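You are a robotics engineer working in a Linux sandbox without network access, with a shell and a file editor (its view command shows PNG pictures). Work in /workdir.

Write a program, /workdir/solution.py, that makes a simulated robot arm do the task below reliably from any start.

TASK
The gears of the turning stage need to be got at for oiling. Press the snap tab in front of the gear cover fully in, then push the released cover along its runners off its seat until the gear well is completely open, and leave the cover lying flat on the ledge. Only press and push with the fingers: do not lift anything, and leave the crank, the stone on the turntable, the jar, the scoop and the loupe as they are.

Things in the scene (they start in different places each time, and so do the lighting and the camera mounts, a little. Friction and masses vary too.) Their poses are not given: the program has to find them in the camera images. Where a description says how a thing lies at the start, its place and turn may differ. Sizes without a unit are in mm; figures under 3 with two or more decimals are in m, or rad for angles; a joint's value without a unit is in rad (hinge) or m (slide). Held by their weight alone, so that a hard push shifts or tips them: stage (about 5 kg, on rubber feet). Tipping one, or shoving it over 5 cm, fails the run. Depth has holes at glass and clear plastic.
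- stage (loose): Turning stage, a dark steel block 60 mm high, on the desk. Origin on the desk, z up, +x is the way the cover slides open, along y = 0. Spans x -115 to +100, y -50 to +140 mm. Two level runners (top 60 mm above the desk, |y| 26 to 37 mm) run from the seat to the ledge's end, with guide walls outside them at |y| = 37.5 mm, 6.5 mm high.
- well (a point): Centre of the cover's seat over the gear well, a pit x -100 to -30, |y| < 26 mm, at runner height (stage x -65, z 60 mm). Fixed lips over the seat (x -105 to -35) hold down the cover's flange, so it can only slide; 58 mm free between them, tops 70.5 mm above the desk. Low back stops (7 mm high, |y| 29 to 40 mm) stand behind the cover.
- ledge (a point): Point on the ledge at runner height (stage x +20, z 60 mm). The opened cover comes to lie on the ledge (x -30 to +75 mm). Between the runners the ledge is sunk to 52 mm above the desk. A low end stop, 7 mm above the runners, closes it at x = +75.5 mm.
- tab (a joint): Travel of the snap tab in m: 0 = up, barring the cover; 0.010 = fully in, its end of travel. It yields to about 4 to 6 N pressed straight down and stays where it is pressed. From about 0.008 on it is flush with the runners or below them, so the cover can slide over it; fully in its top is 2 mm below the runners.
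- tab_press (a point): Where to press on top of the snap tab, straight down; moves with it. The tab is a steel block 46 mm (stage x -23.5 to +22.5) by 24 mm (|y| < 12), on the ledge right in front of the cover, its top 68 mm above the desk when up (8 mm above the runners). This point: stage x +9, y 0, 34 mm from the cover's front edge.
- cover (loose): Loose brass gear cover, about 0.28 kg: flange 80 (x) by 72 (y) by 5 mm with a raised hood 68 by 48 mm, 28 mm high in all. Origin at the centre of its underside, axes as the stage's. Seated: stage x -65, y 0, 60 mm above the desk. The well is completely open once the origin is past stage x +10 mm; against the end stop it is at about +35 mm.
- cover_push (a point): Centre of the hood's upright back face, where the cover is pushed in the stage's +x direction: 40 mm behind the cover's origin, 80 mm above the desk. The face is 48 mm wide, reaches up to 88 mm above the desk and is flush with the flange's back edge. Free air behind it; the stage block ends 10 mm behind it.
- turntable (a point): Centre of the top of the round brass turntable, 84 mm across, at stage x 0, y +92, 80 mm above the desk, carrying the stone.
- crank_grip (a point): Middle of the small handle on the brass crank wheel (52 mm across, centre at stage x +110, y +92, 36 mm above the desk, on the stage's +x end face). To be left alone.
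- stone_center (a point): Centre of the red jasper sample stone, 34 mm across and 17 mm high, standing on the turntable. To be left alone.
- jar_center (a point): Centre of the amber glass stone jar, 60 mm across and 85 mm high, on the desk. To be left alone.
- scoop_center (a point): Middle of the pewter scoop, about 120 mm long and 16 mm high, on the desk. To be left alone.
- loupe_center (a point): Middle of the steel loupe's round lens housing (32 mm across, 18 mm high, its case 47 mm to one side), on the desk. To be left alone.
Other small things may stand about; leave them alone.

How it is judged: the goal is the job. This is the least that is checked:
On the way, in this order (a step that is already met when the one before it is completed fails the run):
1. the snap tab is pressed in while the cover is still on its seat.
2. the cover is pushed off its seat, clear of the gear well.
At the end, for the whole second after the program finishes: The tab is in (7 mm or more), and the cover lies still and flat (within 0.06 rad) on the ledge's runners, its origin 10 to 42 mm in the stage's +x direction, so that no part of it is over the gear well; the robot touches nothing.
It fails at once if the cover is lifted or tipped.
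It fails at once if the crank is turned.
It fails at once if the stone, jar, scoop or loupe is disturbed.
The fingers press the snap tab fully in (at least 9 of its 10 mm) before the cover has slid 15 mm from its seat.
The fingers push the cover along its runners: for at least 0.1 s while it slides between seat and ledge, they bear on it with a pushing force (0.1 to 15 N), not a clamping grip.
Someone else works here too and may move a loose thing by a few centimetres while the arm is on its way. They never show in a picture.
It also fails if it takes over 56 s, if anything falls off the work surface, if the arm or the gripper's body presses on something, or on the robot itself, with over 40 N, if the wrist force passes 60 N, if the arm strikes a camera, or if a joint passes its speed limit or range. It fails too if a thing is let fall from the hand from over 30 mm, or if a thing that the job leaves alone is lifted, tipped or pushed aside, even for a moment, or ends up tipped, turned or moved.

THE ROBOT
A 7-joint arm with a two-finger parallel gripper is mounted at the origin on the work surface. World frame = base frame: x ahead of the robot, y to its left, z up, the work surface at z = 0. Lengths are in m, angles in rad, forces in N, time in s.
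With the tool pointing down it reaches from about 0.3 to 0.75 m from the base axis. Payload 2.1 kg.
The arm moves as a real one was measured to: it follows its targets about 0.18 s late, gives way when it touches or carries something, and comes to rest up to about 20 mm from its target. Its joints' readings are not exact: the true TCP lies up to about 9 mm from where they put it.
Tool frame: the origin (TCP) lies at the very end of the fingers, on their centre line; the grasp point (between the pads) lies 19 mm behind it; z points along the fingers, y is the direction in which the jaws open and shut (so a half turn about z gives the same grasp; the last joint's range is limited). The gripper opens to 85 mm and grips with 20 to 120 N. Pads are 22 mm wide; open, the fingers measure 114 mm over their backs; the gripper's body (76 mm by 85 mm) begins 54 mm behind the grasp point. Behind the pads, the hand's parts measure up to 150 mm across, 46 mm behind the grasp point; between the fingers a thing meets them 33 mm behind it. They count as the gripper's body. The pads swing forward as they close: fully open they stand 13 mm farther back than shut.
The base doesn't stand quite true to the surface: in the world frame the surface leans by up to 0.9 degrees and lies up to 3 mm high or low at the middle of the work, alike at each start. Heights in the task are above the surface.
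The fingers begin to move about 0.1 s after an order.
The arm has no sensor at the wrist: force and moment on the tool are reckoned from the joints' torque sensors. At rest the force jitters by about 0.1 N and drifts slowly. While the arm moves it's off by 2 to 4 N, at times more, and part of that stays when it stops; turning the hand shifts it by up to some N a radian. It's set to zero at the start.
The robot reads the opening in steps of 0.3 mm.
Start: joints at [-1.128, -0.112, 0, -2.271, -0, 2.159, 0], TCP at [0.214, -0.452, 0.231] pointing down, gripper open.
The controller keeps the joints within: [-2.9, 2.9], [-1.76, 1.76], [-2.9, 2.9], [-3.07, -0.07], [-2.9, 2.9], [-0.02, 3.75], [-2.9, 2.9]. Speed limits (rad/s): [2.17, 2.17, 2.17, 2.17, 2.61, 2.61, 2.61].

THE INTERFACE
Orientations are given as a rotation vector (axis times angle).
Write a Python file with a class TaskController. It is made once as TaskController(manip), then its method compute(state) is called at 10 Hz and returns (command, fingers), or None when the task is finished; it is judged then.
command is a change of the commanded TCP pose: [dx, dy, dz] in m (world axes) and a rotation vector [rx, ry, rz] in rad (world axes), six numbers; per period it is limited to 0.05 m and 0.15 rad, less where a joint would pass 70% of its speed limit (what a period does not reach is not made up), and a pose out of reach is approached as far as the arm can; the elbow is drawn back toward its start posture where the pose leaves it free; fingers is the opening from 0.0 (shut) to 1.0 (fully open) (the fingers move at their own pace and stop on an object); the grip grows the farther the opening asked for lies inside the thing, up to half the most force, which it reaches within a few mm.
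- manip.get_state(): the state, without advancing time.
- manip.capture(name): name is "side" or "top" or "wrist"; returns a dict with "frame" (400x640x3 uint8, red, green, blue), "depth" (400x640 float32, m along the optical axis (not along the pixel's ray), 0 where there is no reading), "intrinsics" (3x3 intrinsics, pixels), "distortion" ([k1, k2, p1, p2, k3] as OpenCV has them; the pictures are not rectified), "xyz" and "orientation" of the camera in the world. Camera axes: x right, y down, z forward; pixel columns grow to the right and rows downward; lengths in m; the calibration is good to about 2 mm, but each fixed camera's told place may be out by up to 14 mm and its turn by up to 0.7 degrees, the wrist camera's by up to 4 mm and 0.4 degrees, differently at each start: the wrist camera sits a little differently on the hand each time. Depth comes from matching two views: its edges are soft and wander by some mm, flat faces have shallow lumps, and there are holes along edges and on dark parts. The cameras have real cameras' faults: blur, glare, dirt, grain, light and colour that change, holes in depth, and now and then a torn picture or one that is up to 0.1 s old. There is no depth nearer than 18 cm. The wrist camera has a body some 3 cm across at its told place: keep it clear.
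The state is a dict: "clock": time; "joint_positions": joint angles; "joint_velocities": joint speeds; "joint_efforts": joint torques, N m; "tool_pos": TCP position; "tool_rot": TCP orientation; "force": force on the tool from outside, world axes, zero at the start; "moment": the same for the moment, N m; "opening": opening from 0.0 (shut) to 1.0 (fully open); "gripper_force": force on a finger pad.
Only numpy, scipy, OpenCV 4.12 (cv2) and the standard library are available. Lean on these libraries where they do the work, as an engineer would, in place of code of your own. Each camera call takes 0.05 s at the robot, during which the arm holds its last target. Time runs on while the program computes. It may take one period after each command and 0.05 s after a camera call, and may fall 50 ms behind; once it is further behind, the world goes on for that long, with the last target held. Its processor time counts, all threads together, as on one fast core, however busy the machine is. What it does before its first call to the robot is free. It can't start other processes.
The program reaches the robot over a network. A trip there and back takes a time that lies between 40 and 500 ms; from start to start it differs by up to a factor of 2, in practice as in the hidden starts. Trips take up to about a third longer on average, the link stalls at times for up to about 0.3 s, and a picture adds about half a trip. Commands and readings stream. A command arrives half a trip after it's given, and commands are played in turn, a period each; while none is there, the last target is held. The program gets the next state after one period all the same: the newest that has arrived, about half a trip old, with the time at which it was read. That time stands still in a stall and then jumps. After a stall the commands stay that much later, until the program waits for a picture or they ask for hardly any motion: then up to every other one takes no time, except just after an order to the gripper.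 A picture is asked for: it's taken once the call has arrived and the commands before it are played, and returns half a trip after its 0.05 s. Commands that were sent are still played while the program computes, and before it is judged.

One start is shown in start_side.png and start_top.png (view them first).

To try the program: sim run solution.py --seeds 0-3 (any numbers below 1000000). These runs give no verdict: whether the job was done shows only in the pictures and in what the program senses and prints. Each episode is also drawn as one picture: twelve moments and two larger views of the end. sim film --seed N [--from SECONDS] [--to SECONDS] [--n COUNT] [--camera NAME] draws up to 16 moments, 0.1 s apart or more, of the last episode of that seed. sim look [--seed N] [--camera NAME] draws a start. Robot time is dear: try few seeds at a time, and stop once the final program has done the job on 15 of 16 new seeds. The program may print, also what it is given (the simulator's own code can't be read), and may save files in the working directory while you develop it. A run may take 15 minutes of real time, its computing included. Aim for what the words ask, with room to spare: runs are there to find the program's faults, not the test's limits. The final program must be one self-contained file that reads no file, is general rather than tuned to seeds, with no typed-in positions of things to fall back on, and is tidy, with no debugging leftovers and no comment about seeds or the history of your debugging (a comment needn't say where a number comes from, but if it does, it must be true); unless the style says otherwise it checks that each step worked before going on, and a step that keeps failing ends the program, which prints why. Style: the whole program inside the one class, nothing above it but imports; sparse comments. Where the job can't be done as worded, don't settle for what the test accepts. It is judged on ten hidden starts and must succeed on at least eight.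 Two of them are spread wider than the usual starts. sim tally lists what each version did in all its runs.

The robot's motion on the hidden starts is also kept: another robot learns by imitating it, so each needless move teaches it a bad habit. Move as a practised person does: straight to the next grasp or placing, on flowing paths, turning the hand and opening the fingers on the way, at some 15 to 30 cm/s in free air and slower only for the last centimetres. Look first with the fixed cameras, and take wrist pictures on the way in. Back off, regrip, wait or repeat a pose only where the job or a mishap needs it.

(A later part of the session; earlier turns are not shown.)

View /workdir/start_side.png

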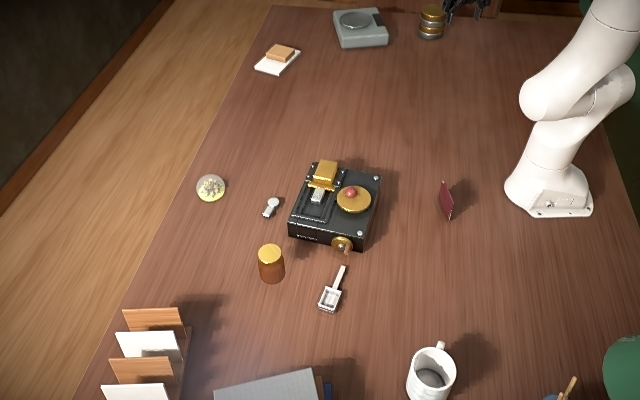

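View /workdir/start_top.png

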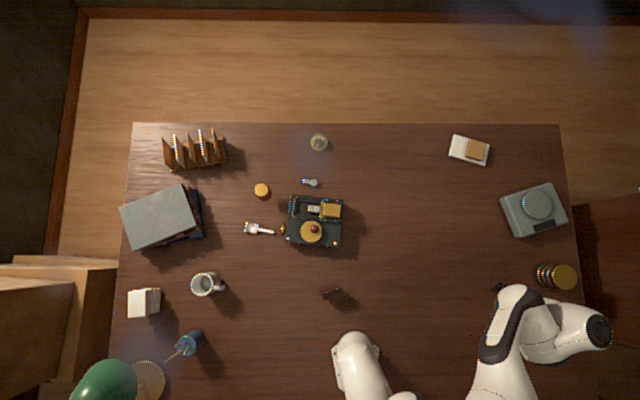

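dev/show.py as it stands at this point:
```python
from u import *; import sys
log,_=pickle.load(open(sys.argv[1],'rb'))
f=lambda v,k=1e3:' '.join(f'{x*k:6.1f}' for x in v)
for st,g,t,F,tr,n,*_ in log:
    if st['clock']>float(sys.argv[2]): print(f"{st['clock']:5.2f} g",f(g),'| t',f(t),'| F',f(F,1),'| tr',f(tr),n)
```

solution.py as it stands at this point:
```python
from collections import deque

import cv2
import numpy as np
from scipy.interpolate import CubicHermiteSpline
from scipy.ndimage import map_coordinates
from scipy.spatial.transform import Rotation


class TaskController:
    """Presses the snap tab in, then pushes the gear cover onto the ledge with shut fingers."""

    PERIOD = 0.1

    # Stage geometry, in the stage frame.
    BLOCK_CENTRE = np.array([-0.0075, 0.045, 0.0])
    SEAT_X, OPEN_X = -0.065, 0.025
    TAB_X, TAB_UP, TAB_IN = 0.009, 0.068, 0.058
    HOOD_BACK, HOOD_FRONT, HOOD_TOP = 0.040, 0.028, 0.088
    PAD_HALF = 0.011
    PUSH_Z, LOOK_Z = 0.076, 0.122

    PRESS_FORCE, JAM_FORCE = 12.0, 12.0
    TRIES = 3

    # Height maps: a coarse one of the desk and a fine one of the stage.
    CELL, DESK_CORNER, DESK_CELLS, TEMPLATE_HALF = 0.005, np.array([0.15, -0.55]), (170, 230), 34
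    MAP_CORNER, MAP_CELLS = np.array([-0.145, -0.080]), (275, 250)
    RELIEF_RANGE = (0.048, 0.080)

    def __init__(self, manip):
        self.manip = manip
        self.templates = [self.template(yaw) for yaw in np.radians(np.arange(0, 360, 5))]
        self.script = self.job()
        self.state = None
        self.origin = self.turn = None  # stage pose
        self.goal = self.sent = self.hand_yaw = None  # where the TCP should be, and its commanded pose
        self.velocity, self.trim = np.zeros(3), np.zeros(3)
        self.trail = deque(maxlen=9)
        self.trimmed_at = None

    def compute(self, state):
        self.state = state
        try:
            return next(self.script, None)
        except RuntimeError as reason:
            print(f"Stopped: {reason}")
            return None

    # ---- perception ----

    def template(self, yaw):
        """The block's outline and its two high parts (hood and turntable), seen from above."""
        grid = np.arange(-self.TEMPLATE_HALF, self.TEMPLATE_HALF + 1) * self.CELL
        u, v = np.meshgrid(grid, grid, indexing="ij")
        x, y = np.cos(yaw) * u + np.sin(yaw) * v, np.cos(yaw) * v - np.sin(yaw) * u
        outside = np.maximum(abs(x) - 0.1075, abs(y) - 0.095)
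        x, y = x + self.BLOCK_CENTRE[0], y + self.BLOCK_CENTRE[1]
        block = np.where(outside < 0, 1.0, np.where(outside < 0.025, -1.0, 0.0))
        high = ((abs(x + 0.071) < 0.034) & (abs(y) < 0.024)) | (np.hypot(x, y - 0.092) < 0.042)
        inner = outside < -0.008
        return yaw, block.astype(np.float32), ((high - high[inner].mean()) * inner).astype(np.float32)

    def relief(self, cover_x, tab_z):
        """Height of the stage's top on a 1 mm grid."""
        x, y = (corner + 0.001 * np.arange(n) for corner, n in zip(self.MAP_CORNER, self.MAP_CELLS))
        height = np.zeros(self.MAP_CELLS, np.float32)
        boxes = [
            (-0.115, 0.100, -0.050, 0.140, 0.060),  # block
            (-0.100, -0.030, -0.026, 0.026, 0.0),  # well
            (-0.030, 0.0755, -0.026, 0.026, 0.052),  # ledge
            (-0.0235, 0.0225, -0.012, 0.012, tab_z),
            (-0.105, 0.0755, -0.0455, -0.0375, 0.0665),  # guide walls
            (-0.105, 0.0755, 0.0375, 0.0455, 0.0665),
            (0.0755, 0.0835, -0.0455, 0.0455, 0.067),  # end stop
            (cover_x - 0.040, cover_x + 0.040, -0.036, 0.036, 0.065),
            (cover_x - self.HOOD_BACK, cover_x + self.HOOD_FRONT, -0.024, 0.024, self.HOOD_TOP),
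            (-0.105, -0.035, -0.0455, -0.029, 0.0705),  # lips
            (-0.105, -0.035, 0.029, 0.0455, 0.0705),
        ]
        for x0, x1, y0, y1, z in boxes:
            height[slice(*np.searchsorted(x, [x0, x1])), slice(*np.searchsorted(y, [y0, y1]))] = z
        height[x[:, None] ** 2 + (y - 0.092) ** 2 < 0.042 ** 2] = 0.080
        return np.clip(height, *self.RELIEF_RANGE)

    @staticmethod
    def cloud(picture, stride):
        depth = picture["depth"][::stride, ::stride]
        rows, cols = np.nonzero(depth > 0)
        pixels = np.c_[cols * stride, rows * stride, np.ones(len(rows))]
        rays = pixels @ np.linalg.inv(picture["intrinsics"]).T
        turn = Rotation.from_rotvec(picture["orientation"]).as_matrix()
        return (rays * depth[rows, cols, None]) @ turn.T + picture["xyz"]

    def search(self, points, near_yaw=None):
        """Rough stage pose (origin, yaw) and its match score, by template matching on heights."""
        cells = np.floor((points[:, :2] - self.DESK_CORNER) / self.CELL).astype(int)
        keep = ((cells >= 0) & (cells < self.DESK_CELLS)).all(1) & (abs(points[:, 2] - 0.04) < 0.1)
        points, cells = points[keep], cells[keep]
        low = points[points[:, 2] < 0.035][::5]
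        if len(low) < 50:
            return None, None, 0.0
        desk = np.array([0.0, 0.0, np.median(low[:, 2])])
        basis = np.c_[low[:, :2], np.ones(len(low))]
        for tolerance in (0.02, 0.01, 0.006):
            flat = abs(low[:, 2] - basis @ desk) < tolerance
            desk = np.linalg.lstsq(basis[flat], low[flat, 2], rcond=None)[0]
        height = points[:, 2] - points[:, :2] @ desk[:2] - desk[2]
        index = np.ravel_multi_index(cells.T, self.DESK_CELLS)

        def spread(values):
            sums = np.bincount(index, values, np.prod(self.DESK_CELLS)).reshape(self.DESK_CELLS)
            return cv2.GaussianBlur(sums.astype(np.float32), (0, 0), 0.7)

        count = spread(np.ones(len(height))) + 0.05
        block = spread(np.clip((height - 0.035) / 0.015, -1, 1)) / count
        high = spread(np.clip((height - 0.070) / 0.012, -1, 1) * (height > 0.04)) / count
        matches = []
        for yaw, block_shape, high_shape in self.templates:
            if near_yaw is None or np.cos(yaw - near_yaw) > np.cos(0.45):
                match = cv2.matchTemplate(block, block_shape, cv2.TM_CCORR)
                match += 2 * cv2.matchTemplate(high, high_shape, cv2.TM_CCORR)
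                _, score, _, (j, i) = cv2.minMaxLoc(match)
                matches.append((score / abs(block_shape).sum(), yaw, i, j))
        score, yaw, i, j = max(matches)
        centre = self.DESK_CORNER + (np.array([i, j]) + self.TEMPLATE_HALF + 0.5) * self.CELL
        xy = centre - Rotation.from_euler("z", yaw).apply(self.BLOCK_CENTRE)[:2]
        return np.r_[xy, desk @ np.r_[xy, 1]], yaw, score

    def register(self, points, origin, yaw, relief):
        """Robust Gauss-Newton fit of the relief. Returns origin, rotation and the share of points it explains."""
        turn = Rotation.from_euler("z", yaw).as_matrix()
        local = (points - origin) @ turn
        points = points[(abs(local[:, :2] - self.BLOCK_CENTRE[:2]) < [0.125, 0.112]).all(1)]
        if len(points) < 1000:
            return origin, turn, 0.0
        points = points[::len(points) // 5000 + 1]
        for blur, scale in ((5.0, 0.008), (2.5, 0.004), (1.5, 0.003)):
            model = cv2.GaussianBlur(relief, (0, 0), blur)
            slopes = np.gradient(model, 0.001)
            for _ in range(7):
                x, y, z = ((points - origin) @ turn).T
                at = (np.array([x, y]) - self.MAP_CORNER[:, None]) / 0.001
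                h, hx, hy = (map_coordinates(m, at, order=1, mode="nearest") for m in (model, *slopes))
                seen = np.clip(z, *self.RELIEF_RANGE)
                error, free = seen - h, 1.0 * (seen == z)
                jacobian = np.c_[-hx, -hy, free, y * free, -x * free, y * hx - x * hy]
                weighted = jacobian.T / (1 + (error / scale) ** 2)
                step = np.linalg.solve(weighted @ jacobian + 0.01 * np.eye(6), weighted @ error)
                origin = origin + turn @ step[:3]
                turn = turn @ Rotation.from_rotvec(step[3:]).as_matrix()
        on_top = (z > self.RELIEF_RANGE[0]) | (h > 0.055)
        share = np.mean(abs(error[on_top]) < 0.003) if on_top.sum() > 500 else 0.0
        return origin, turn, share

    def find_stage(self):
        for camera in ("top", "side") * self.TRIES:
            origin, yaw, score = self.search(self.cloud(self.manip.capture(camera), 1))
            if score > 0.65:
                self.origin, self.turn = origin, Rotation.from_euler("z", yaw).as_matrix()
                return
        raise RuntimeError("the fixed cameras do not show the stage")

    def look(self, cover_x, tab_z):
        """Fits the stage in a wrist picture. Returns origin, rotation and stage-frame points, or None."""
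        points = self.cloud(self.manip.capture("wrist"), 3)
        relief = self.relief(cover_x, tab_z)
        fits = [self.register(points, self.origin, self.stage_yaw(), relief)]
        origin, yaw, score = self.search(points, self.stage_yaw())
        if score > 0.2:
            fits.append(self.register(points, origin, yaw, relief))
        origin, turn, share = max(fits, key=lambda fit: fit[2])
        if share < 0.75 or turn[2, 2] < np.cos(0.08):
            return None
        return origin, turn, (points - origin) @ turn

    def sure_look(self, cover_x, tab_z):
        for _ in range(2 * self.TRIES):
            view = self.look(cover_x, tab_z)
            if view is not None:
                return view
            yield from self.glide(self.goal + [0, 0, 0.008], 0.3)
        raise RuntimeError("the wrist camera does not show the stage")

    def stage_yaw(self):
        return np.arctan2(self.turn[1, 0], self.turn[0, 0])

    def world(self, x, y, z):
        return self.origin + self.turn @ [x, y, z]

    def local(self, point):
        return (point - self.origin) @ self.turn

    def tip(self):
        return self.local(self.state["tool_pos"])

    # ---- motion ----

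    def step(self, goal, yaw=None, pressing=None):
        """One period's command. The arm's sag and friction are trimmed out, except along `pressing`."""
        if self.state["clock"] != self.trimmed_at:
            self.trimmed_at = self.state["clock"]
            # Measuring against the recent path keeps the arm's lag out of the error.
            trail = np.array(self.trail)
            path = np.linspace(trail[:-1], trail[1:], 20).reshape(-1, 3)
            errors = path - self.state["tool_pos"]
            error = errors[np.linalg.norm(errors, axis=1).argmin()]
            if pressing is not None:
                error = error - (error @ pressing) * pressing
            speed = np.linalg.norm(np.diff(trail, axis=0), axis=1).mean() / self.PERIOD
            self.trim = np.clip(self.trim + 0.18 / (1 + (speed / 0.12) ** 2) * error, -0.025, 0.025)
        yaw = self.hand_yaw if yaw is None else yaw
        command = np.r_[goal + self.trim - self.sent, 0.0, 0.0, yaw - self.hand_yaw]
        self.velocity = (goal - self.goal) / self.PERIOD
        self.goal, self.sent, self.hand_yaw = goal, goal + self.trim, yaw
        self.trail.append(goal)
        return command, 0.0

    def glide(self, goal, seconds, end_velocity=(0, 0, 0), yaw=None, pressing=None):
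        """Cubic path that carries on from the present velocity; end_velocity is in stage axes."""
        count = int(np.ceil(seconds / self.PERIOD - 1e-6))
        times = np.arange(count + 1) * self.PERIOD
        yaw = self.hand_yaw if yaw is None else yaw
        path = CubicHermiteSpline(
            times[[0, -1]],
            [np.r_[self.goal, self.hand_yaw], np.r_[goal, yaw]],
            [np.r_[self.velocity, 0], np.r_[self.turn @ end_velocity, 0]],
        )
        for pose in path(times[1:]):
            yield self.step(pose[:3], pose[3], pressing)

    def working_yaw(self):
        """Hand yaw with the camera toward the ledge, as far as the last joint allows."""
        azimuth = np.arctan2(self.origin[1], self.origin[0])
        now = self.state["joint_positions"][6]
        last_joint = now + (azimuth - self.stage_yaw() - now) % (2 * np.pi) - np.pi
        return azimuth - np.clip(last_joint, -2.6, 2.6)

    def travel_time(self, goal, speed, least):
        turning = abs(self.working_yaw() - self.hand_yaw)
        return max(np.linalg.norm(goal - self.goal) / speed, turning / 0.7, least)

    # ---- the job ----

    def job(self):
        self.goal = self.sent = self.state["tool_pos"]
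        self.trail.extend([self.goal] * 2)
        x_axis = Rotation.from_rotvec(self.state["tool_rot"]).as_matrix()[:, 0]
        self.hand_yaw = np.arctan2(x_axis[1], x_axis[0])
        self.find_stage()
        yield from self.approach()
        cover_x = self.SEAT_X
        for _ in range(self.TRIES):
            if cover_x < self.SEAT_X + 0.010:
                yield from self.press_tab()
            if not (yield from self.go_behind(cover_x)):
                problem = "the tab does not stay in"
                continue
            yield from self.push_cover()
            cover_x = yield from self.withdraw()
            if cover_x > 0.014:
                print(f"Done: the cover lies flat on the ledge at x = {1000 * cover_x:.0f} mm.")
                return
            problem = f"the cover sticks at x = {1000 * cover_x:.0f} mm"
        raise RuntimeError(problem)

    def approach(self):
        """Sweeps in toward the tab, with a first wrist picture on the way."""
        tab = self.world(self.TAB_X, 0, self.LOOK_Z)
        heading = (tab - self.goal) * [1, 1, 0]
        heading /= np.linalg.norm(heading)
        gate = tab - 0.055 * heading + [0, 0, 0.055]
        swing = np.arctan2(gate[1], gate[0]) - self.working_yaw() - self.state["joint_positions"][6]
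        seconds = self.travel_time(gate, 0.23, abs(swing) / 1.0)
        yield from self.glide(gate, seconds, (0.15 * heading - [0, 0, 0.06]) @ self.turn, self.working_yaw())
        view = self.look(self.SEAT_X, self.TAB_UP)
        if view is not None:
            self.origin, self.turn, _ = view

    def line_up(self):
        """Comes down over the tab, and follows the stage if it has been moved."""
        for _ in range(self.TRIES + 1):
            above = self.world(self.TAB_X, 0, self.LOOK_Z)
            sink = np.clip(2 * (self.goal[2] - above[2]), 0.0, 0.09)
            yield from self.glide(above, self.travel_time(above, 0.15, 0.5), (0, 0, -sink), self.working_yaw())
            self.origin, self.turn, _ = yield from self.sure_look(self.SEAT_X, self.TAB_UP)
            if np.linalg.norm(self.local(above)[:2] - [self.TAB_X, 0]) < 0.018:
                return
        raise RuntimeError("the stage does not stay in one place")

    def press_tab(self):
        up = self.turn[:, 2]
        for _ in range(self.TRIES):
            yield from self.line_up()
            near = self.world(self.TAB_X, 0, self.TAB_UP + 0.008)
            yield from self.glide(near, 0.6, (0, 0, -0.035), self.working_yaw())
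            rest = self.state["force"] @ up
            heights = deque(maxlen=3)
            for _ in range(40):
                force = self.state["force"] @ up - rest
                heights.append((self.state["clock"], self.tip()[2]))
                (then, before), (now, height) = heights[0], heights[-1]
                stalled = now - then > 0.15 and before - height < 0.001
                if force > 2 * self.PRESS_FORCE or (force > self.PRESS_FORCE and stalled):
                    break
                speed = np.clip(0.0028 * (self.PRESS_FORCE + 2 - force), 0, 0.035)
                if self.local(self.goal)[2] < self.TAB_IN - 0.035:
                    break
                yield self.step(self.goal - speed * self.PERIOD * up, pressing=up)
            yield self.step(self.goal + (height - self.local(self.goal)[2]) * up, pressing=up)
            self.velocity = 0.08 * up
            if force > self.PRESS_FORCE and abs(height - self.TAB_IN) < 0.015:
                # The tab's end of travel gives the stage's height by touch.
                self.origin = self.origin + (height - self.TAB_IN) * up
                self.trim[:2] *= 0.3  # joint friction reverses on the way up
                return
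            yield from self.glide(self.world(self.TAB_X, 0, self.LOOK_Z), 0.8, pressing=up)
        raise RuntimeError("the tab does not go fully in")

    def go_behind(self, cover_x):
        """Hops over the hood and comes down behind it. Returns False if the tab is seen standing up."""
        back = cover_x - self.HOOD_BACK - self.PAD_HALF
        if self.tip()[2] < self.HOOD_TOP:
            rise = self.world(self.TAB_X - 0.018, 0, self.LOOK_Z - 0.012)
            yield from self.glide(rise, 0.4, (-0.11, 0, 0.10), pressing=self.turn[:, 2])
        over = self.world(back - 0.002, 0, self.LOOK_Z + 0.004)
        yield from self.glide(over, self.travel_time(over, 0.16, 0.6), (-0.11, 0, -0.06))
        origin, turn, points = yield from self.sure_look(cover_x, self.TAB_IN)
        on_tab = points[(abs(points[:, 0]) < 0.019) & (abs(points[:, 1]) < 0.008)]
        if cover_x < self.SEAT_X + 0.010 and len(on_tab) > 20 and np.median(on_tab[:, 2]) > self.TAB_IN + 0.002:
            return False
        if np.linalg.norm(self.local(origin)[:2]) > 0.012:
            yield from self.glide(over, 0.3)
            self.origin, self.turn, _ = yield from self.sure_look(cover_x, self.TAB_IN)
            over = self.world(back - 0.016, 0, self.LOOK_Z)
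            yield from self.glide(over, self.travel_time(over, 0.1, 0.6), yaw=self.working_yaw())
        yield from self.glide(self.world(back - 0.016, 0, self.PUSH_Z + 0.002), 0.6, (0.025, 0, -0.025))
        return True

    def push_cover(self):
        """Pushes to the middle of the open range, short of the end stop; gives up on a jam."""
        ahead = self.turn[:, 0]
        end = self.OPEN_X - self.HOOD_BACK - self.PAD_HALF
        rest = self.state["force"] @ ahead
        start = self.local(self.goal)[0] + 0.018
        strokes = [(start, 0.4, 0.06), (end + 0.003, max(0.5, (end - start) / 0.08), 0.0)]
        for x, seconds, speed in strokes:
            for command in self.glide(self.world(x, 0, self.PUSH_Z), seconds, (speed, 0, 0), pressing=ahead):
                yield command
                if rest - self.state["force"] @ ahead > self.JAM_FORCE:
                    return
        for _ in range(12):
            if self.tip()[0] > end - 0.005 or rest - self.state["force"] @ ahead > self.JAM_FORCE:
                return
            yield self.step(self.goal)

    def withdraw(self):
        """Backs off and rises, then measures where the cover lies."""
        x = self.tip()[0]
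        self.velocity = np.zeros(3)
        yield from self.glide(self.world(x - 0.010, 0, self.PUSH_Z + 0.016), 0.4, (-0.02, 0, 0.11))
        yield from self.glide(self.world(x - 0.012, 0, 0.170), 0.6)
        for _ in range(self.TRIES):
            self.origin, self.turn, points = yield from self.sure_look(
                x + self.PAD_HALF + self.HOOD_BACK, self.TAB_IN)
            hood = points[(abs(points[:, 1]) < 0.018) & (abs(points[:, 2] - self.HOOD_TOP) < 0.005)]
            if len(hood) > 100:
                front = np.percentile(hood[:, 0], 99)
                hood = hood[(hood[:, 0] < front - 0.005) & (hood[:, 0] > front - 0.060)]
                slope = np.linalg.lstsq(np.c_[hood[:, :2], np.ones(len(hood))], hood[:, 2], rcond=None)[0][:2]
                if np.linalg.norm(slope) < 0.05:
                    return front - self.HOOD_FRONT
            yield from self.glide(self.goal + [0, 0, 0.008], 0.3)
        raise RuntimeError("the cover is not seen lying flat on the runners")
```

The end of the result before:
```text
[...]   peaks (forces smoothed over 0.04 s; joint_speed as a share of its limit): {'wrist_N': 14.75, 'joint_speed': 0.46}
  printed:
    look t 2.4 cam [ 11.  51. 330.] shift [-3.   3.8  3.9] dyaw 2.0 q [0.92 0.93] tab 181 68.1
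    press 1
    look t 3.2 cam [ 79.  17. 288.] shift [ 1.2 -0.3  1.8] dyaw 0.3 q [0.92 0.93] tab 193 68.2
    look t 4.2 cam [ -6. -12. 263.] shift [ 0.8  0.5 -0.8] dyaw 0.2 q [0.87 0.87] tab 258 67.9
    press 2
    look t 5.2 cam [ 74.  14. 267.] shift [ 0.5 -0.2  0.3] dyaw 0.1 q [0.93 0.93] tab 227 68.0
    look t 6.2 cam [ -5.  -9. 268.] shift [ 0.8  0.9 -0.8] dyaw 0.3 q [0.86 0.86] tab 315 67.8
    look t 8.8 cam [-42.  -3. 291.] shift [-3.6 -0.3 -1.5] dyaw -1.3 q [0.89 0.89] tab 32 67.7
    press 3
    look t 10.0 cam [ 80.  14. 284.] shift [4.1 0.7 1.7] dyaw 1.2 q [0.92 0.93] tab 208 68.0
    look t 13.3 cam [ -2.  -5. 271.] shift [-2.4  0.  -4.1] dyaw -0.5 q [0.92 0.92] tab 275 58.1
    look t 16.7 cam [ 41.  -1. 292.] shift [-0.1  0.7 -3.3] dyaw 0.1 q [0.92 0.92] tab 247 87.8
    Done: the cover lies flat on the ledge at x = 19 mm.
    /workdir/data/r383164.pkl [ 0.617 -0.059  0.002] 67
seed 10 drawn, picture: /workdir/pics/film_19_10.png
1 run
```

```bash
cd /workdir; python3 - <<'E'
s=open('solution.py').read()
def rep(a,b):
    global s
    assert s.count(a)==1,a
    s=s.replace(a,b)
rep("""                self.origin, self.turn = origin, Rotation.from_euler("z", yaw).as_matrix()
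""","""                self.origin = origin * [1, 1, 0]  # z = 0 is nearer the desk than a fixed camera can tell
                self.turn = Rotation.from_euler("z", yaw).as_matrix()
""")
rep("""    def sure_look(self, cover_x, tab_z):
""","""    def sure_look(self, cover_x, tab_z):
        \"\"\"Like look, but tries again from a little higher until the fit is good.\"\"\"
""")
rep("""    def press_tab(self):
""","""    def press_tab(self):
        \"\"\"Presses until the tab stands still under about twice the force it yields to.\"\"\"
""")
rep("""                speed = np.clip(0.0028 * (self.PRESS_FORCE + 2 - force), 0, 0.035)
                if self.local(self.goal)[2] < self.TAB_IN - 0.035:
                    break
""","""                if self.local(self.goal)[2] < self.TAB_IN - 0.035:
                    break
                speed = np.clip(0.0028 * (self.PRESS_FORCE + 2 - force), 0, 0.035)
""")
rep("""            yield self.step(self.goal + (height""","""            # Take the load off before rising.
            yield self.step(self.goal + (height""")
rep("""        if np.linalg.norm(self.local(origin)[:2]) > 0.012:
""","""        if np.linalg.norm(self.local(origin)[:2]) > 0.012:  # the stage has been moved
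""")
rep("abs(swing) / 1.0","abs(swing)")
rep("""        seconds = self.travel_time(gate, 0.23, abs(swing))
""","""        seconds = self.travel_time(gate, 0.23, abs(swing))  # the last joint averages 1 rad/s at most
""")
rep("""        self.velocity, self.trim = np.zeros(3), np.zeros(3)
""","""        self.velocity, self.trim = np.zeros(3), np.zeros(3)
""")
open('solution.py','w').write(s)
E
sed -n '150,400p' solution.py; python3 dev/show.py data/r383164.pkl 6.8 | head -22; sim run solution.py --seeds 100-107
```

```text
                origin = origin + turn @ step[:3]
                turn = turn @ Rotation.from_rotvec(step[3:]).as_matrix()
        on_top = (z > self.RELIEF_RANGE[0]) | (h > 0.055)
        share = np.mean(abs(error[on_top]) < 0.003) if on_top.sum() > 500 else 0.0
        return origin, turn, share

    def find_stage(self):
        for camera in ("top", "side") * self.TRIES:
            origin, yaw, score = self.search(self.cloud(self.manip.capture(camera), 1))
            if score > 0.65:
                self.origin = origin * [1, 1, 0]  # z = 0 is nearer the desk than a fixed camera can tell
                self.turn = Rotation.from_euler("z", yaw).as_matrix()
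                return
        raise RuntimeError("the fixed cameras do not show the stage")

    def look(self, cover_x, tab_z):
        """Fits the stage in a wrist picture. Returns origin, rotation and stage-frame points, or None."""
        points = self.cloud(self.manip.capture("wrist"), 3)
        relief = self.relief(cover_x, tab_z)
        fits = [self.register(points, self.origin, self.stage_yaw(), relief)]
        origin, yaw, score = self.search(points, self.stage_yaw())
        if score > 0.2:
            fits.append(self.register(points, origin, yaw, relief))
        origin, turn, share = max(fits, key=lambda fit: fit[2])
        if share < 0.75 or turn[2, 2] < np.cos(0.08):
            return None
        return origin, turn, (points - origin) @ turn

    def sure_look(self, cover_x, tab_z):
        """Like look, but tries again from a little higher until the fit is good."""
        for _ in range(2 * self.TRIES):
            view = self.look(cover_x, tab_z)
            if view is not None:
                return view
            yield from self.glide(self.goal + [0, 0, 0.008], 0.3)
        raise RuntimeError("the wrist camera does not show the stage")

    def stage_yaw(self):
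        return np.arctan2(self.turn[1, 0], self.turn[0, 0])

    def world(self, x, y, z):
        return self.origin + self.turn @ [x, y, z]

    def local(self, point):
        return (point - self.origin) @ self.turn

    def tip(self):
        return self.local(self.state["tool_pos"])

    # ---- motion ----

    def step(self, goal, yaw=None, pressing=None):
        """One period's command. The arm's sag and friction are trimmed out, except along `pressing`."""
        if self.state["clock"] != self.trimmed_at:
            self.trimmed_at = self.state["clock"]
            # Measuring against the recent path keeps the arm's lag out of the error.
            trail = np.array(self.trail)
            path = np.linspace(trail[:-1], trail[1:], 20).reshape(-1, 3)
            errors = path - self.state["tool_pos"]
            error = errors[np.linalg.norm(errors, axis=1).argmin()]
            if pressing is not None:
                error = error - (error @ pressing) * pressing
            speed = np.linalg.norm(np.diff(trail, axis=0), axis=1).mean() / self.PERIOD
            self.trim = np.clip(self.trim + 0.18 / (1 + (speed / 0.12) ** 2) * error, -0.025, 0.025)
        yaw = self.hand_yaw if yaw is None else yaw
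        command = np.r_[goal + self.trim - self.sent, 0.0, 0.0, yaw - self.hand_yaw]
        self.velocity = (goal - self.goal) / self.PERIOD
        self.goal, self.sent, self.hand_yaw = goal, goal + self.trim, yaw
        self.trail.append(goal)
        return command, 0.0

    def glide(self, goal, seconds, end_velocity=(0, 0, 0), yaw=None, pressing=None):
        """Cubic path that carries on from the present velocity; end_velocity is in stage axes."""
        count = int(np.ceil(seconds / self.PERIOD - 1e-6))
        times = np.arange(count + 1) * self.PERIOD
        yaw = self.hand_yaw if yaw is None else yaw
        path = CubicHermiteSpline(
            times[[0, -1]],
            [np.r_[self.goal, self.hand_yaw], np.r_[goal, yaw]],
            [np.r_[self.velocity, 0], np.r_[self.turn @ end_velocity, 0]],
        )
        for pose in path(times[1:]):
            yield self.step(pose[:3], pose[3], pressing)

    def working_yaw(self):
        """Hand yaw with the camera toward the ledge, as far as the last joint allows."""
        azimuth = np.arctan2(self.origin[1], self.origin[0])
        now = self.state["joint_positions"][6]
        last_joint = now + (azimuth - self.stage_yaw() - now) % (2 * np.pi) - np.pi
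        return azimuth - np.clip(last_joint, -2.6, 2.6)

    def travel_time(self, goal, speed, least):
        turning = abs(self.working_yaw() - self.hand_yaw)
        return max(np.linalg.norm(goal - self.goal) / speed, turning / 0.7, least)

    # ---- the job ----

    def job(self):
        self.goal = self.sent = self.state["tool_pos"]
        self.trail.extend([self.goal] * 2)
        x_axis = Rotation.from_rotvec(self.state["tool_rot"]).as_matrix()[:, 0]
        self.hand_yaw = np.arctan2(x_axis[1], x_axis[0])
        self.find_stage()
        yield from self.approach()
        cover_x = self.SEAT_X
        for _ in range(self.TRIES):
            if cover_x < self.SEAT_X + 0.010:
                yield from self.press_tab()
            if not (yield from self.go_behind(cover_x)):
                problem = "the tab does not stay in"
                continue
            yield from self.push_cover()
            cover_x = yield from self.withdraw()
            if cover_x > 0.014:
                print(f"Done: the cover lies flat on the ledge at x = {1000 * cover_x:.0f} mm.")
                return
            problem = f"the cover sticks at x = {1000 * cover_x:.0f} mm"
        raise RuntimeError(problem)

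    def approach(self):
        """Sweeps in toward the tab, with a first wrist picture on the way."""
        tab = self.world(self.TAB_X, 0, self.LOOK_Z)
        heading = (tab - self.goal) * [1, 1, 0]
        heading /= np.linalg.norm(heading)
        gate = tab - 0.055 * heading + [0, 0, 0.055]
        swing = np.arctan2(gate[1], gate[0]) - self.working_yaw() - self.state["joint_positions"][6]
        seconds = self.travel_time(gate, 0.23, abs(swing))  # the last joint averages 1 rad/s at most
        yield from self.glide(gate, seconds, (0.15 * heading - [0, 0, 0.06]) @ self.turn, self.working_yaw())
        view = self.look(self.SEAT_X, self.TAB_UP)
        if view is not None:
            self.origin, self.turn, _ = view

    def line_up(self):
        """Comes down over the tab, and follows the stage if it has been moved."""
        for _ in range(self.TRIES + 1):
            above = self.world(self.TAB_X, 0, self.LOOK_Z)
            sink = np.clip(2 * (self.goal[2] - above[2]), 0.0, 0.09)
            yield from self.glide(above, self.travel_time(above, 0.15, 0.5), (0, 0, -sink), self.working_yaw())
            self.origin, self.turn, _ = yield from self.sure_look(self.SEAT_X, self.TAB_UP)
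            if np.linalg.norm(self.local(above)[:2] - [self.TAB_X, 0]) < 0.018:
                return
        raise RuntimeError("the stage does not stay in one place")

    def press_tab(self):
        """Presses until the tab stands still under about twice the force it yields to."""
        up = self.turn[:, 2]
        for _ in range(self.TRIES):
            yield from self.line_up()
            near = self.world(self.TAB_X, 0, self.TAB_UP + 0.008)
            yield from self.glide(near, 0.6, (0, 0, -0.035), self.working_yaw())
            rest = self.state["force"] @ up
            heights = deque(maxlen=3)
            for _ in range(40):
                force = self.state["force"] @ up - rest
                heights.append((self.state["clock"], self.tip()[2]))
                (then, before), (now, height) = heights[0], heights[-1]
                stalled = now - then > 0.15 and before - height < 0.001
                if force > 2 * self.PRESS_FORCE or (force > self.PRESS_FORCE and stalled):
                    break
                if self.local(self.goal)[2] < self.TAB_IN - 0.035:
                    break
                speed = np.clip(0.0028 * (self.PRESS_FORCE + 2 - force), 0, 0.035)
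                yield self.step(self.goal - speed * self.PERIOD * up, pressing=up)
            # Take the load off before rising.
            yield self.step(self.goal + (height - self.local(self.goal)[2]) * up, pressing=up)
            self.velocity = 0.08 * up
            if force > self.PRESS_FORCE and abs(height - self.TAB_IN) < 0.015:
                # The tab's end of travel gives the stage's height by touch.
                self.origin = self.origin + (height - self.TAB_IN) * up
                self.trim[:2] *= 0.3  # joint friction reverses on the way up
                return
            yield from self.glide(self.world(self.TAB_X, 0, self.LOOK_Z), 0.8, pressing=up)
        raise RuntimeError("the tab does not go fully in")

    def go_behind(self, cover_x):
        """Hops over the hood and comes down behind it. Returns False if the tab is seen standing up."""
        back = cover_x - self.HOOD_BACK - self.PAD_HALF
        if self.tip()[2] < self.HOOD_TOP:
            rise = self.world(self.TAB_X - 0.018, 0, self.LOOK_Z - 0.012)
            yield from self.glide(rise, 0.4, (-0.11, 0, 0.10), pressing=self.turn[:, 2])
        over = self.world(back - 0.002, 0, self.LOOK_Z + 0.004)
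        yield from self.glide(over, self.travel_time(over, 0.16, 0.6), (-0.11, 0, -0.06))
        origin, turn, points = yield from self.sure_look(cover_x, self.TAB_IN)
        on_tab = points[(abs(points[:, 0]) < 0.019) & (abs(points[:, 1]) < 0.008)]
        if cover_x < self.SEAT_X + 0.010 and len(on_tab) > 20 and np.median(on_tab[:, 2]) > self.TAB_IN + 0.002:
            return False
        if np.linalg.norm(self.local(origin)[:2]) > 0.012:  # the stage has been moved
            yield from self.glide(over, 0.3)
            self.origin, self.turn, _ = yield from self.sure_look(cover_x, self.TAB_IN)
            over = self.world(back - 0.016, 0, self.LOOK_Z)
            yield from self.glide(over, self.travel_time(over, 0.1, 0.6), yaw=self.working_yaw())
        yield from self.glide(self.world(back - 0.016, 0, self.PUSH_Z + 0.002), 0.6, (0.025, 0, -0.025))
        return True

    def push_cover(self):
        """Pushes to the middle of the open range, short of the end stop; gives up on a jam."""
        ahead = self.turn[:, 0]
        end = self.OPEN_X - self.HOOD_BACK - self.PAD_HALF
        rest = self.state["force"] @ ahead
        start = self.local(self.goal)[0] + 0.018
        strokes = [(start, 0.4, 0.06), (end + 0.003, max(0.5, (end - start) / 0.08), 0.0)]
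        for x, seconds, speed in strokes:
            for command in self.glide(self.world(x, 0, self.PUSH_Z), seconds, (speed, 0, 0), pressing=ahead):
                yield command
                if rest - self.state["force"] @ ahead > self.JAM_FORCE:
                    return
        for _ in range(12):
            if self.tip()[0] > end - 0.005 or rest - self.state["force"] @ ahead > self.JAM_FORCE:
                return
            yield self.step(self.goal)

    def withdraw(self):
        """Backs off and rises, then measures where the cover lies."""
        x = self.tip()[0]
        self.velocity = np.zeros(3)
        yield from self.glide(self.world(x - 0.010, 0, self.PUSH_Z + 0.016), 0.4, (-0.02, 0, 0.11))
        yield from self.glide(self.world(x - 0.012, 0, 0.170), 0.6)
        for _ in range(self.TRIES):
            self.origin, self.turn, points = yield from self.sure_look(
                x + self.PAD_HALF + self.HOOD_BACK, self.TAB_IN)
            hood = points[(abs(points[:, 1]) < 0.018) & (abs(points[:, 2] - self.HOOD_TOP) < 0.005)]
            if len(hood) > 100:
                front = np.percentile(hood[:, 0], 99)
                hood = hood[(hood[:, 0] < front - 0.005) & (hood[:, 0] > front - 0.060)]
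                slope = np.linalg.lstsq(np.c_[hood[:, :2], np.ones(len(hood))], hood[:, 2], rcond=None)[0][:2]
                if np.linalg.norm(slope) < 0.05:
                    return front - self.HOOD_FRONT
            yield from self.glide(self.goal + [0, 0, 0.008], 0.3)
        raise RuntimeError("the cover is not seen lying flat on the runners")
 6.81 g -134.7   -0.0   82.7 | t -130.8   -4.0  116.7 | F    1.1    0.1    1.7 | tr   -0.8    0.3    4.8 go_behind/glide
 6.90 g -132.0    0.0   78.0 | t -135.7   -1.8  110.9 | F    0.9    0.8    1.0 | tr   -0.8    0.5    4.7 go_behind/glide
 6.94 g -128.8    0.0   75.0 | t -137.3   -0.8  107.7 | F    0.6    0.8    1.0 | tr   -0.8    0.5    4.7 push_cover
 7.11 g -124.6    0.0   74.7 | t -138.3    1.7   92.7 | F   -0.0    0.4   -0.3 | tr   -0.8    0.4    4.7 push_cover
 7.21 g -119.7    0.0   75.4 | t -137.1    2.2   84.8 | F    0.7   -0.4   -0.8 | tr   -0.8    0.1    4.8 push_cover
 7.31 g -114.0   -0.0   76.0 | t -134.9    2.3   79.4 | F    0.1   -0.1    1.0 | tr   -0.8   -0.2    4.9 push_cover
 7.41 g -107.2   -0.0   76.5 | t -131.3    2.6   77.0 | F    0.1    0.6    1.2 | tr   -0.8   -0.6    4.9 push_cover
 7.50 g  -98.5   -0.0   76.8 | t -127.1    3.0   76.8 | F    0.1    0.7    1.8 | tr   -0.8   -1.0    4.7 push_cover
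 7.61 g  -88.4   -0.0   76.9 | t -121.2    3.5   76.9 | F   -0.6    2.1    0.3 | tr   -0.8   -1.5    4.4 push_cover
 7.70 g  -77.5   -0.0   76.9 | t -115.7    4.1   76.9 | F   -0.7    0.8    0.3 | tr   -0.8   -2.1    4.3 push_cover
 7.81 g  -83.6   -0.0   77.2 | t -109.3    4.7   77.1 | F  -11.5    2.1    2.2 | tr   -0.8   -2.7    4.2 withdraw/glide
 7.91 g  -97.4   -0.0   79.0 | t -109.3    4.3   77.4 | F   -9.4    1.3    0.5 | tr   -0.8   -3.3    4.0 withdraw/glide
 8.00 g -111.6   -0.0   83.5 | t -109.1    4.0   77.6 | F  -11.6    2.1    1.4 | tr   -0.8   -3.8    3.9 withdraw/glide
 8.11 g -119.3    0.0   92.0 | t -109.5    3.9   77.7 | F   -7.1    2.0    0.1 | tr   -0.7   -4.2    3.7 withdraw/glide
 8.21 g -124.8    0.0  103.7 | t -109.9    3.8   77.7 | F   -1.5    1.3   -1.3 | tr   -0.7   -4.6    3.6 withdraw/glide
 8.30 g -126.6    0.0  119.8 | t -110.8    3.0   78.3 | F    0.8    0.9    0.1 | tr   -0.4   -4.9    3.4 withdraw/glide
 8.41 g -126.0    0.0  137.4 | t -114.4   -1.0   81.7 | F    1.6    0.7   -0.3 | tr   -0.1   -4.8    3.6 withdraw/glide
 8.50 g -124.2    0.0  153.6 | t -119.7   -4.1   87.8 | F    1.0    1.0   -0.6 | tr    0.0   -4.5    3.8 withdraw/glide
 8.60 g -122.2    0.0  165.4 | t -125.1   -6.0   99.1 | F    0.2    1.1    0.8 | tr    0.2   -4.0    3.9 withdraw/glide
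 8.70 g -121.3   -0.0  170.0 | t -127.7   -7.1  115.4 | F   -0.4    1.7    0.3 | tr    0.3   -3.5    3.9 withdraw/glide
 8.80 g -113.7   -2.6  174.4 | t -124.3  -10.2  135.5 | F   -1.4    2.2   -0.5 | tr    0.5   -2.9    3.9 press_tab/press_tab/line_up/glide
 9.09 g -103.6   -2.4  174.9 | t -121.6   -8.4  170.6 | F   -1.0   -0.5    1.1 | tr    0.8   -2.3    3.8 press_tab/press_tab/line_up/glide
seed 100: ran (11.88 s, 0.06 s of it while the program computed)
  peaks (forces smoothed over 0.04 s; joint_speed as a share of its limit): {'wrist_N': 19.75, 'joint_speed': 0.46}
  printed:
    Done: the cover lies flat on the ledge at x = 19 mm.
seed 101: ran (12.62 s, 0.05 s of it while the program computed)
  peaks (forces smoothed over 0.04 s; joint_speed as a share of its limit): {'wrist_N': 18.38, 'joint_speed': 0.31}
  printed:
    Done: the cover lies flat on the ledge at x = 21 mm.
seed 102: ran (12.25 s, 0.06 s of it while the program computed)
  peaks (forces smoothed over 0.04 s; joint_speed as a share of its limit): {'wrist_N': 22.39, 'joint_speed': 0.37}
  printed:
    Done: the cover lies flat on the ledge at x = 22 mm.
seed 103: ran (11.97 s, 0.05 s of it while the program computed)
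  peaks (forces smoothed over 0.04 s; joint_speed as a share of its limit): {'wrist_N': 20.66, 'joint_speed': 0.22}
  printed:
    Done: the cover lies flat on the ledge at x = 18 mm.
seed 104: ran (12.06 s, 0.07 s of it while the program computed)
  peaks (forces smoothed over 0.04 s; joint_speed as a share of its limit): {'wrist_N': 18.58, 'joint_speed': 0.41}
  printed:
    Done: the cover lies flat on the ledge at x = 20 mm.
seed 105: ran (11.9 s, 0.06 s of it while the program computed)
  peaks (forces smoothed over 0.04 s; joint_speed as a share of its limit): {'wrist_N': 18.72, 'joint_speed': 0.34}
  printed:
    Done: the cover lies flat on the ledge at x = 20 mm.
seed 106: ran (12.32 s, 0.06 s of it while the program computed)
  peaks (forces smoothed over 0.04 s; joint_speed as a share of its limit): {'wrist_N': 18.38, 'joint_speed': 0.34}
  printed:
    Done: the cover lies flat on the ledge at x = 23 mm.
seed 107: ran (12.25 s)
  peaks (forces smoothed over 0.04 s; joint_speed as a share of its limit): {'wrist_N': 18.49, 'joint_speed': 0.28}
  printed:
    Done: the cover lies flat on the ledge at x = 21 mm.
seed 100 drawn, picture: /workdir/pics/film_27_100.png
seed 101 drawn, picture: /workdir/pics/film_27_101.png
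seed 102 drawn, picture: /workdir/pics/film_27_102.png
seed 103 drawn, picture: /workdir/pics/film_27_103.png
seed 104 drawn, picture: /workdir/pics/film_27_104.png
seed 105 drawn, picture: /workdir/pics/film_27_105.png
seed 106 drawn, picture: /workdir/pics/film_27_106.png
seed 107 drawn, picture: /workdir/pics/film_27_107.png
8 run
Exception ignored on flushing sys.stdout:
BrokenPipeError: [Errno 32] Broken pipe
```

```bash
cd /workdir; sim run solution.py --seeds 108-115 | grep -v -e printed -e drawn; sim tally; python3 - <<'E'
import cv2,numpy as np,glob
fs=[glob.glob(f'pics/film_*_{s}.png')[0] for s in range(100,116)]
t=[]
for f in fs:
    a=cv2.imread(f); t.append(np.vstack([cv2.resize(np.hstack([a[50:200,60:260],a[500:650,960:1160]]),(480,180)),cv2.resize(a[675:,:600],(480,360))]))
cv2.imwrite('m.png',np.vstack([np.hstack(t[i*4:i*4+4]) for i in range(4)]))
E
```

View /workdir/m.png

```text
seed 108: ran (12.28 s, 0.05 s of it while the program computed)
  peaks (forces smoothed over 0.04 s; joint_speed as a share of its limit): {'wrist_N': 18.16, 'joint_speed': 0.37}
    Done: the cover lies flat on the ledge at x = 22 mm.
seed 109: ran (12.38 s, 0.05 s of it while the program computed)
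  peaks (forces smoothed over 0.04 s; joint_speed as a share of its limit): {'wrist_N': 19.37, 'joint_speed': 0.37}
    Done: the cover lies flat on the ledge at x = 22 mm.
seed 110: ran (12.43 s, 0.05 s of it while the program computed)
  peaks (forces smoothed over 0.04 s; joint_speed as a share of its limit): {'wrist_N': 17.63, 'joint_speed': 0.32}
    Done: the cover lies flat on the ledge at x = 21 mm.
seed 111: ran (11.99 s, 0.05 s of it while the program computed)
  peaks (forces smoothed over 0.04 s; joint_speed as a share of its limit): {'wrist_N': 19.86, 'joint_speed': 0.28}
    Done: the cover lies flat on the ledge at x = 20 mm.
seed 112: ran (11.81 s)
  peaks (forces smoothed over 0.04 s; joint_speed as a share of its limit): {'wrist_N': 20.96, 'joint_speed': 0.44}
    Done: the cover lies flat on the ledge at x = 22 mm.
seed 113: ran (11.67 s, 0.05 s of it while the program computed)
  peaks (forces smoothed over 0.04 s; joint_speed as a share of its limit): {'wrist_N': 20.79, 'joint_speed': 0.31}
    Done: the cover lies flat on the ledge at x = 23 mm.
seed 114: ran (11.56 s, 0.06 s of it while the program computed)
  peaks (forces smoothed over 0.04 s; joint_speed as a share of its limit): {'wrist_N': 19.61, 'joint_speed': 0.28}
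    Done: the cover lies flat on the ledge at x = 21 mm.
seed 115: ran (11.3 s, 0.05 s of it while the program computed)
  peaks (forces smoothed over 0.04 s; joint_speed as a share of its limit): {'wrist_N': 19.68, 'joint_speed': 0.25}
    Done: the cover lies flat on the ledge at x = 20 mm.
8 run
version 1, dev/cap.py: 6 runs, on seeds 1-6; peak wrist force 0 N, highest fall 0 mm, largest shift of a thing to be left alone 0 mm
version 2, dev/ex1.py: 3 runs, on seeds 1-2,4; peak wrist force 2 N, highest fall 0 mm, largest shift of a thing to be left alone 0 mm
version 3, dev/logged.py: 2 runs, on seeds 1-2; peak wrist force 18 N, highest fall 0 mm, largest shift of a thing to be left alone 0 mm
version 4, dev/logged.py: 6 runs, on seeds 3-8; peak wrist force 21 N, highest fall 0 mm, largest shift of a thing to be left alone 0 mm
version 5, dev/fa.py: 1 runs, on seeds 9; peak wrist force 18 N, highest fall 0 mm, largest shift of a thing to be left alone 0 mm
version 6, dev/fb.py: 1 runs, on seeds 10; peak wrist force 15 N, highest fall 0 mm, largest shift of a thing to be left alone 0 mm
version 7, solution.py as it stands: 16 runs, on seeds 100-115; peak wrist force 22 N, highest fall 0 mm, largest shift of a thing to be left alone 0 mm
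```

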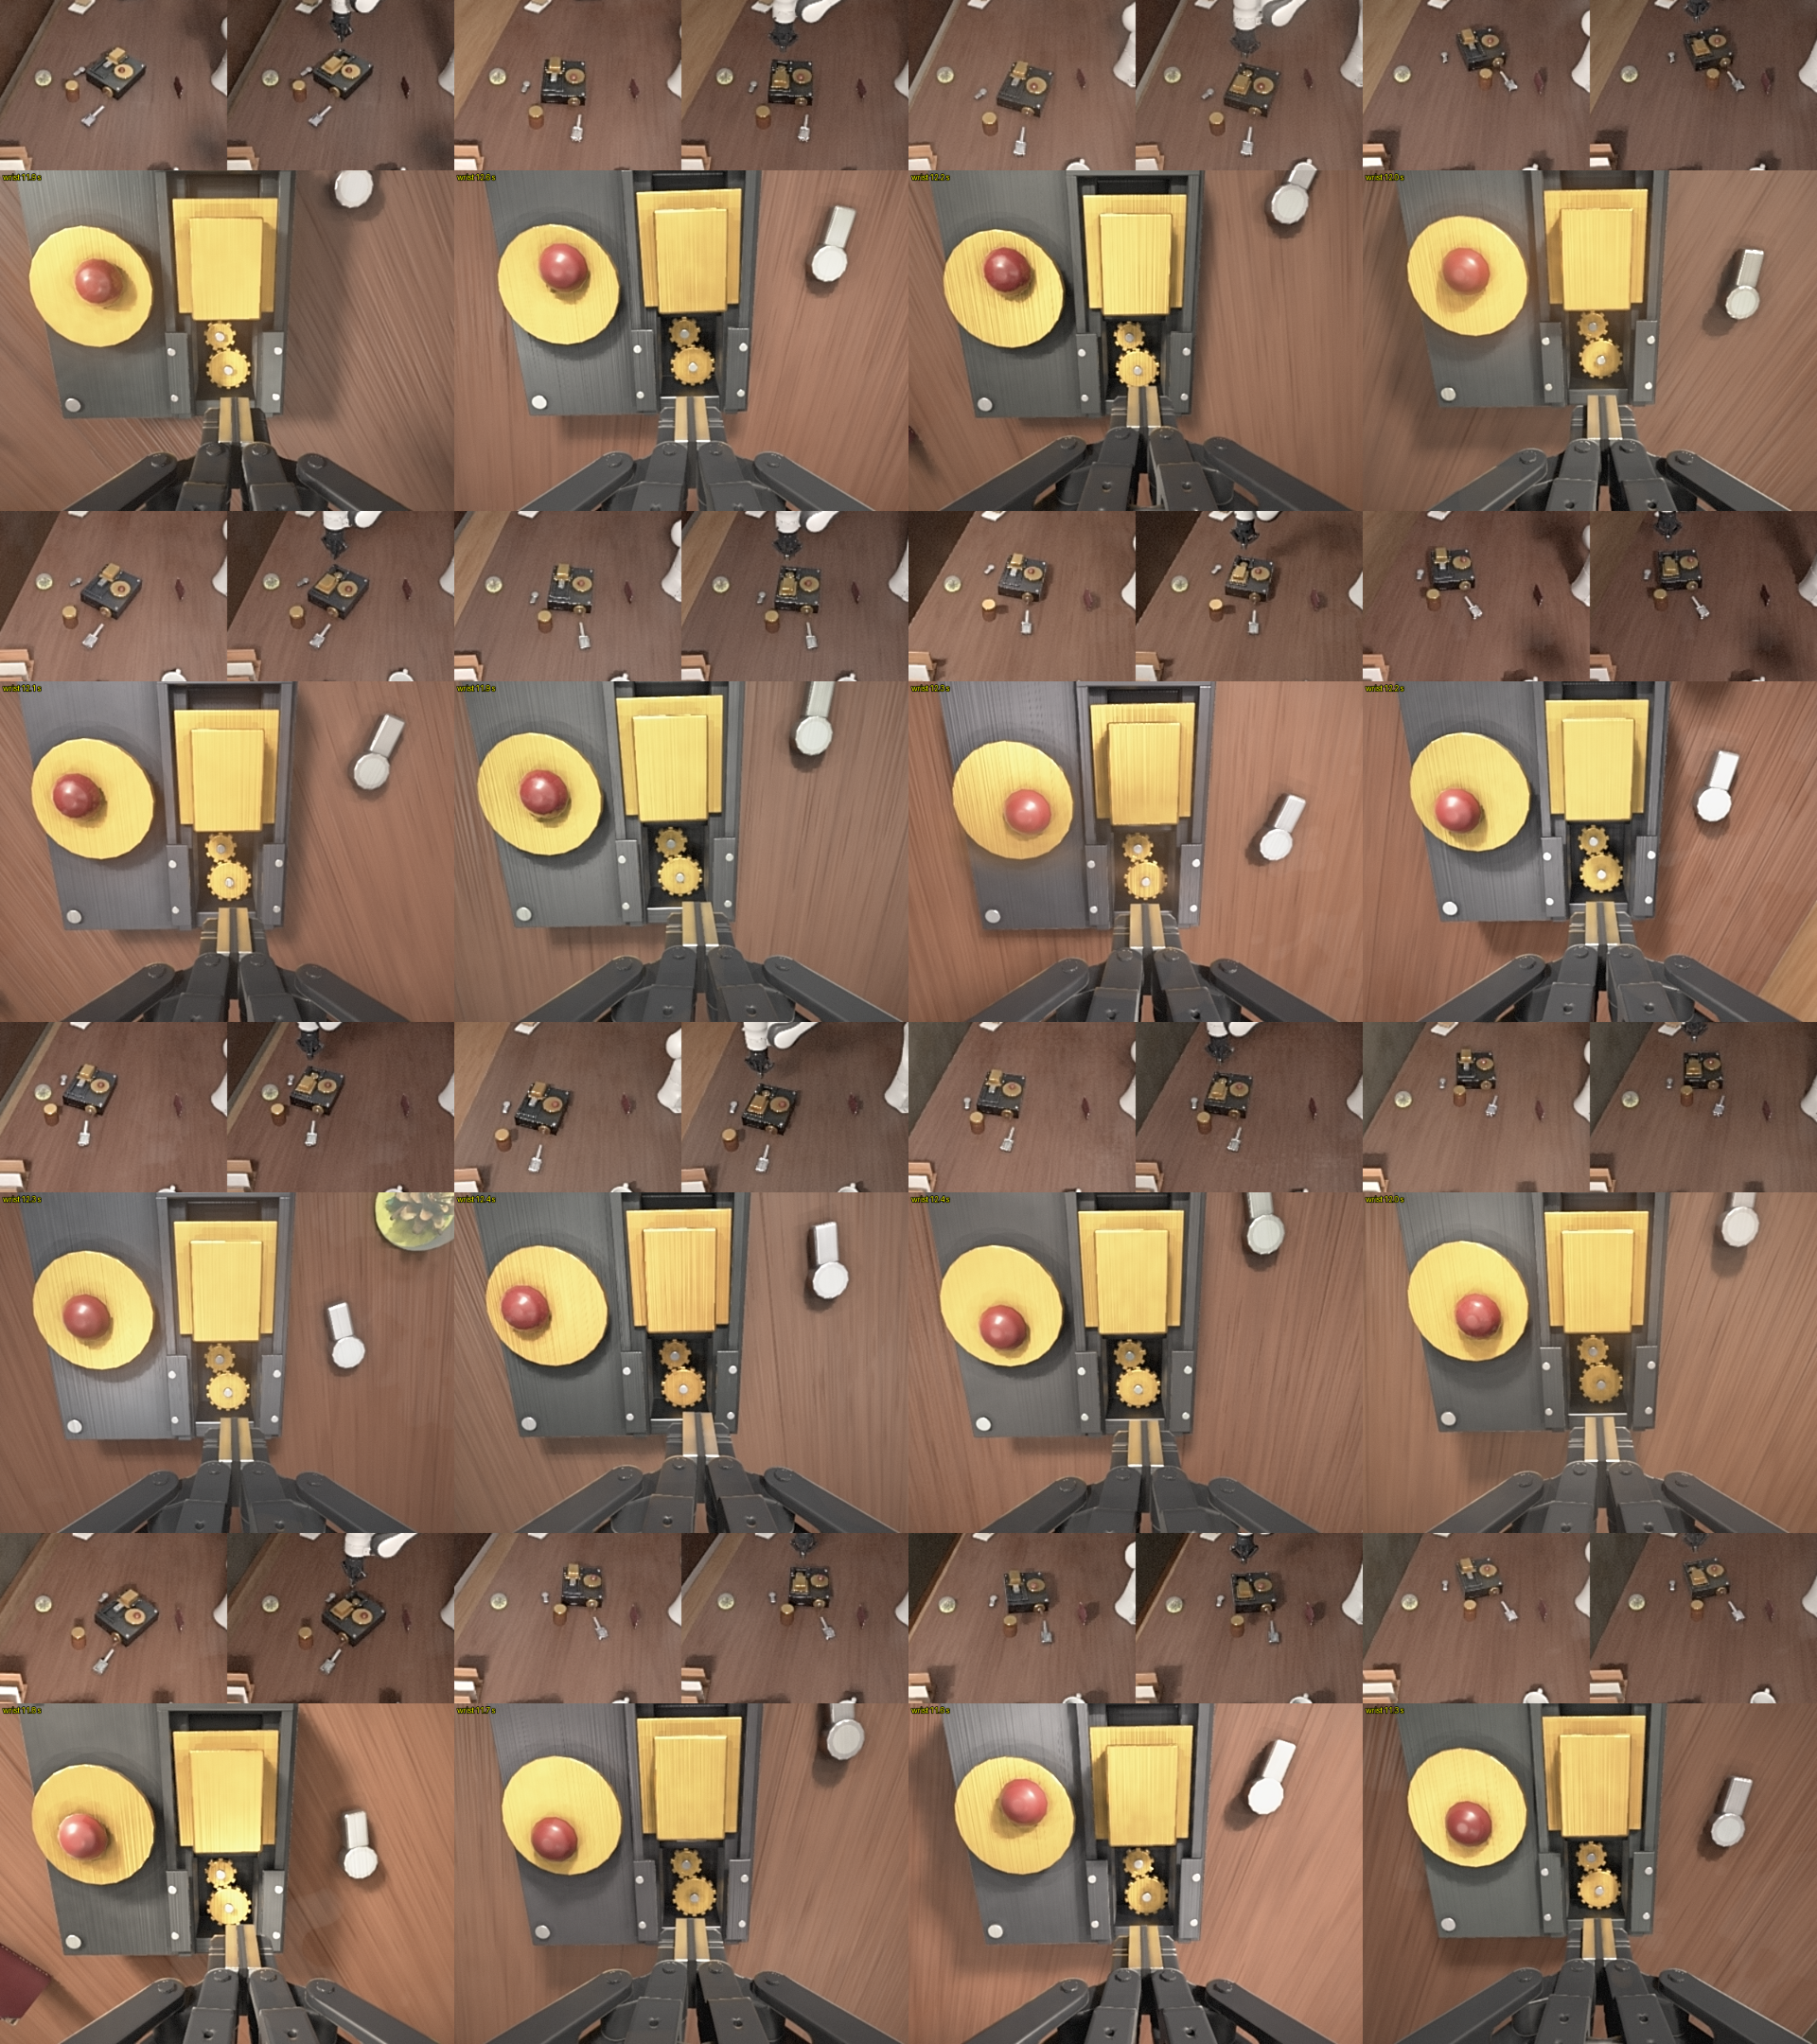

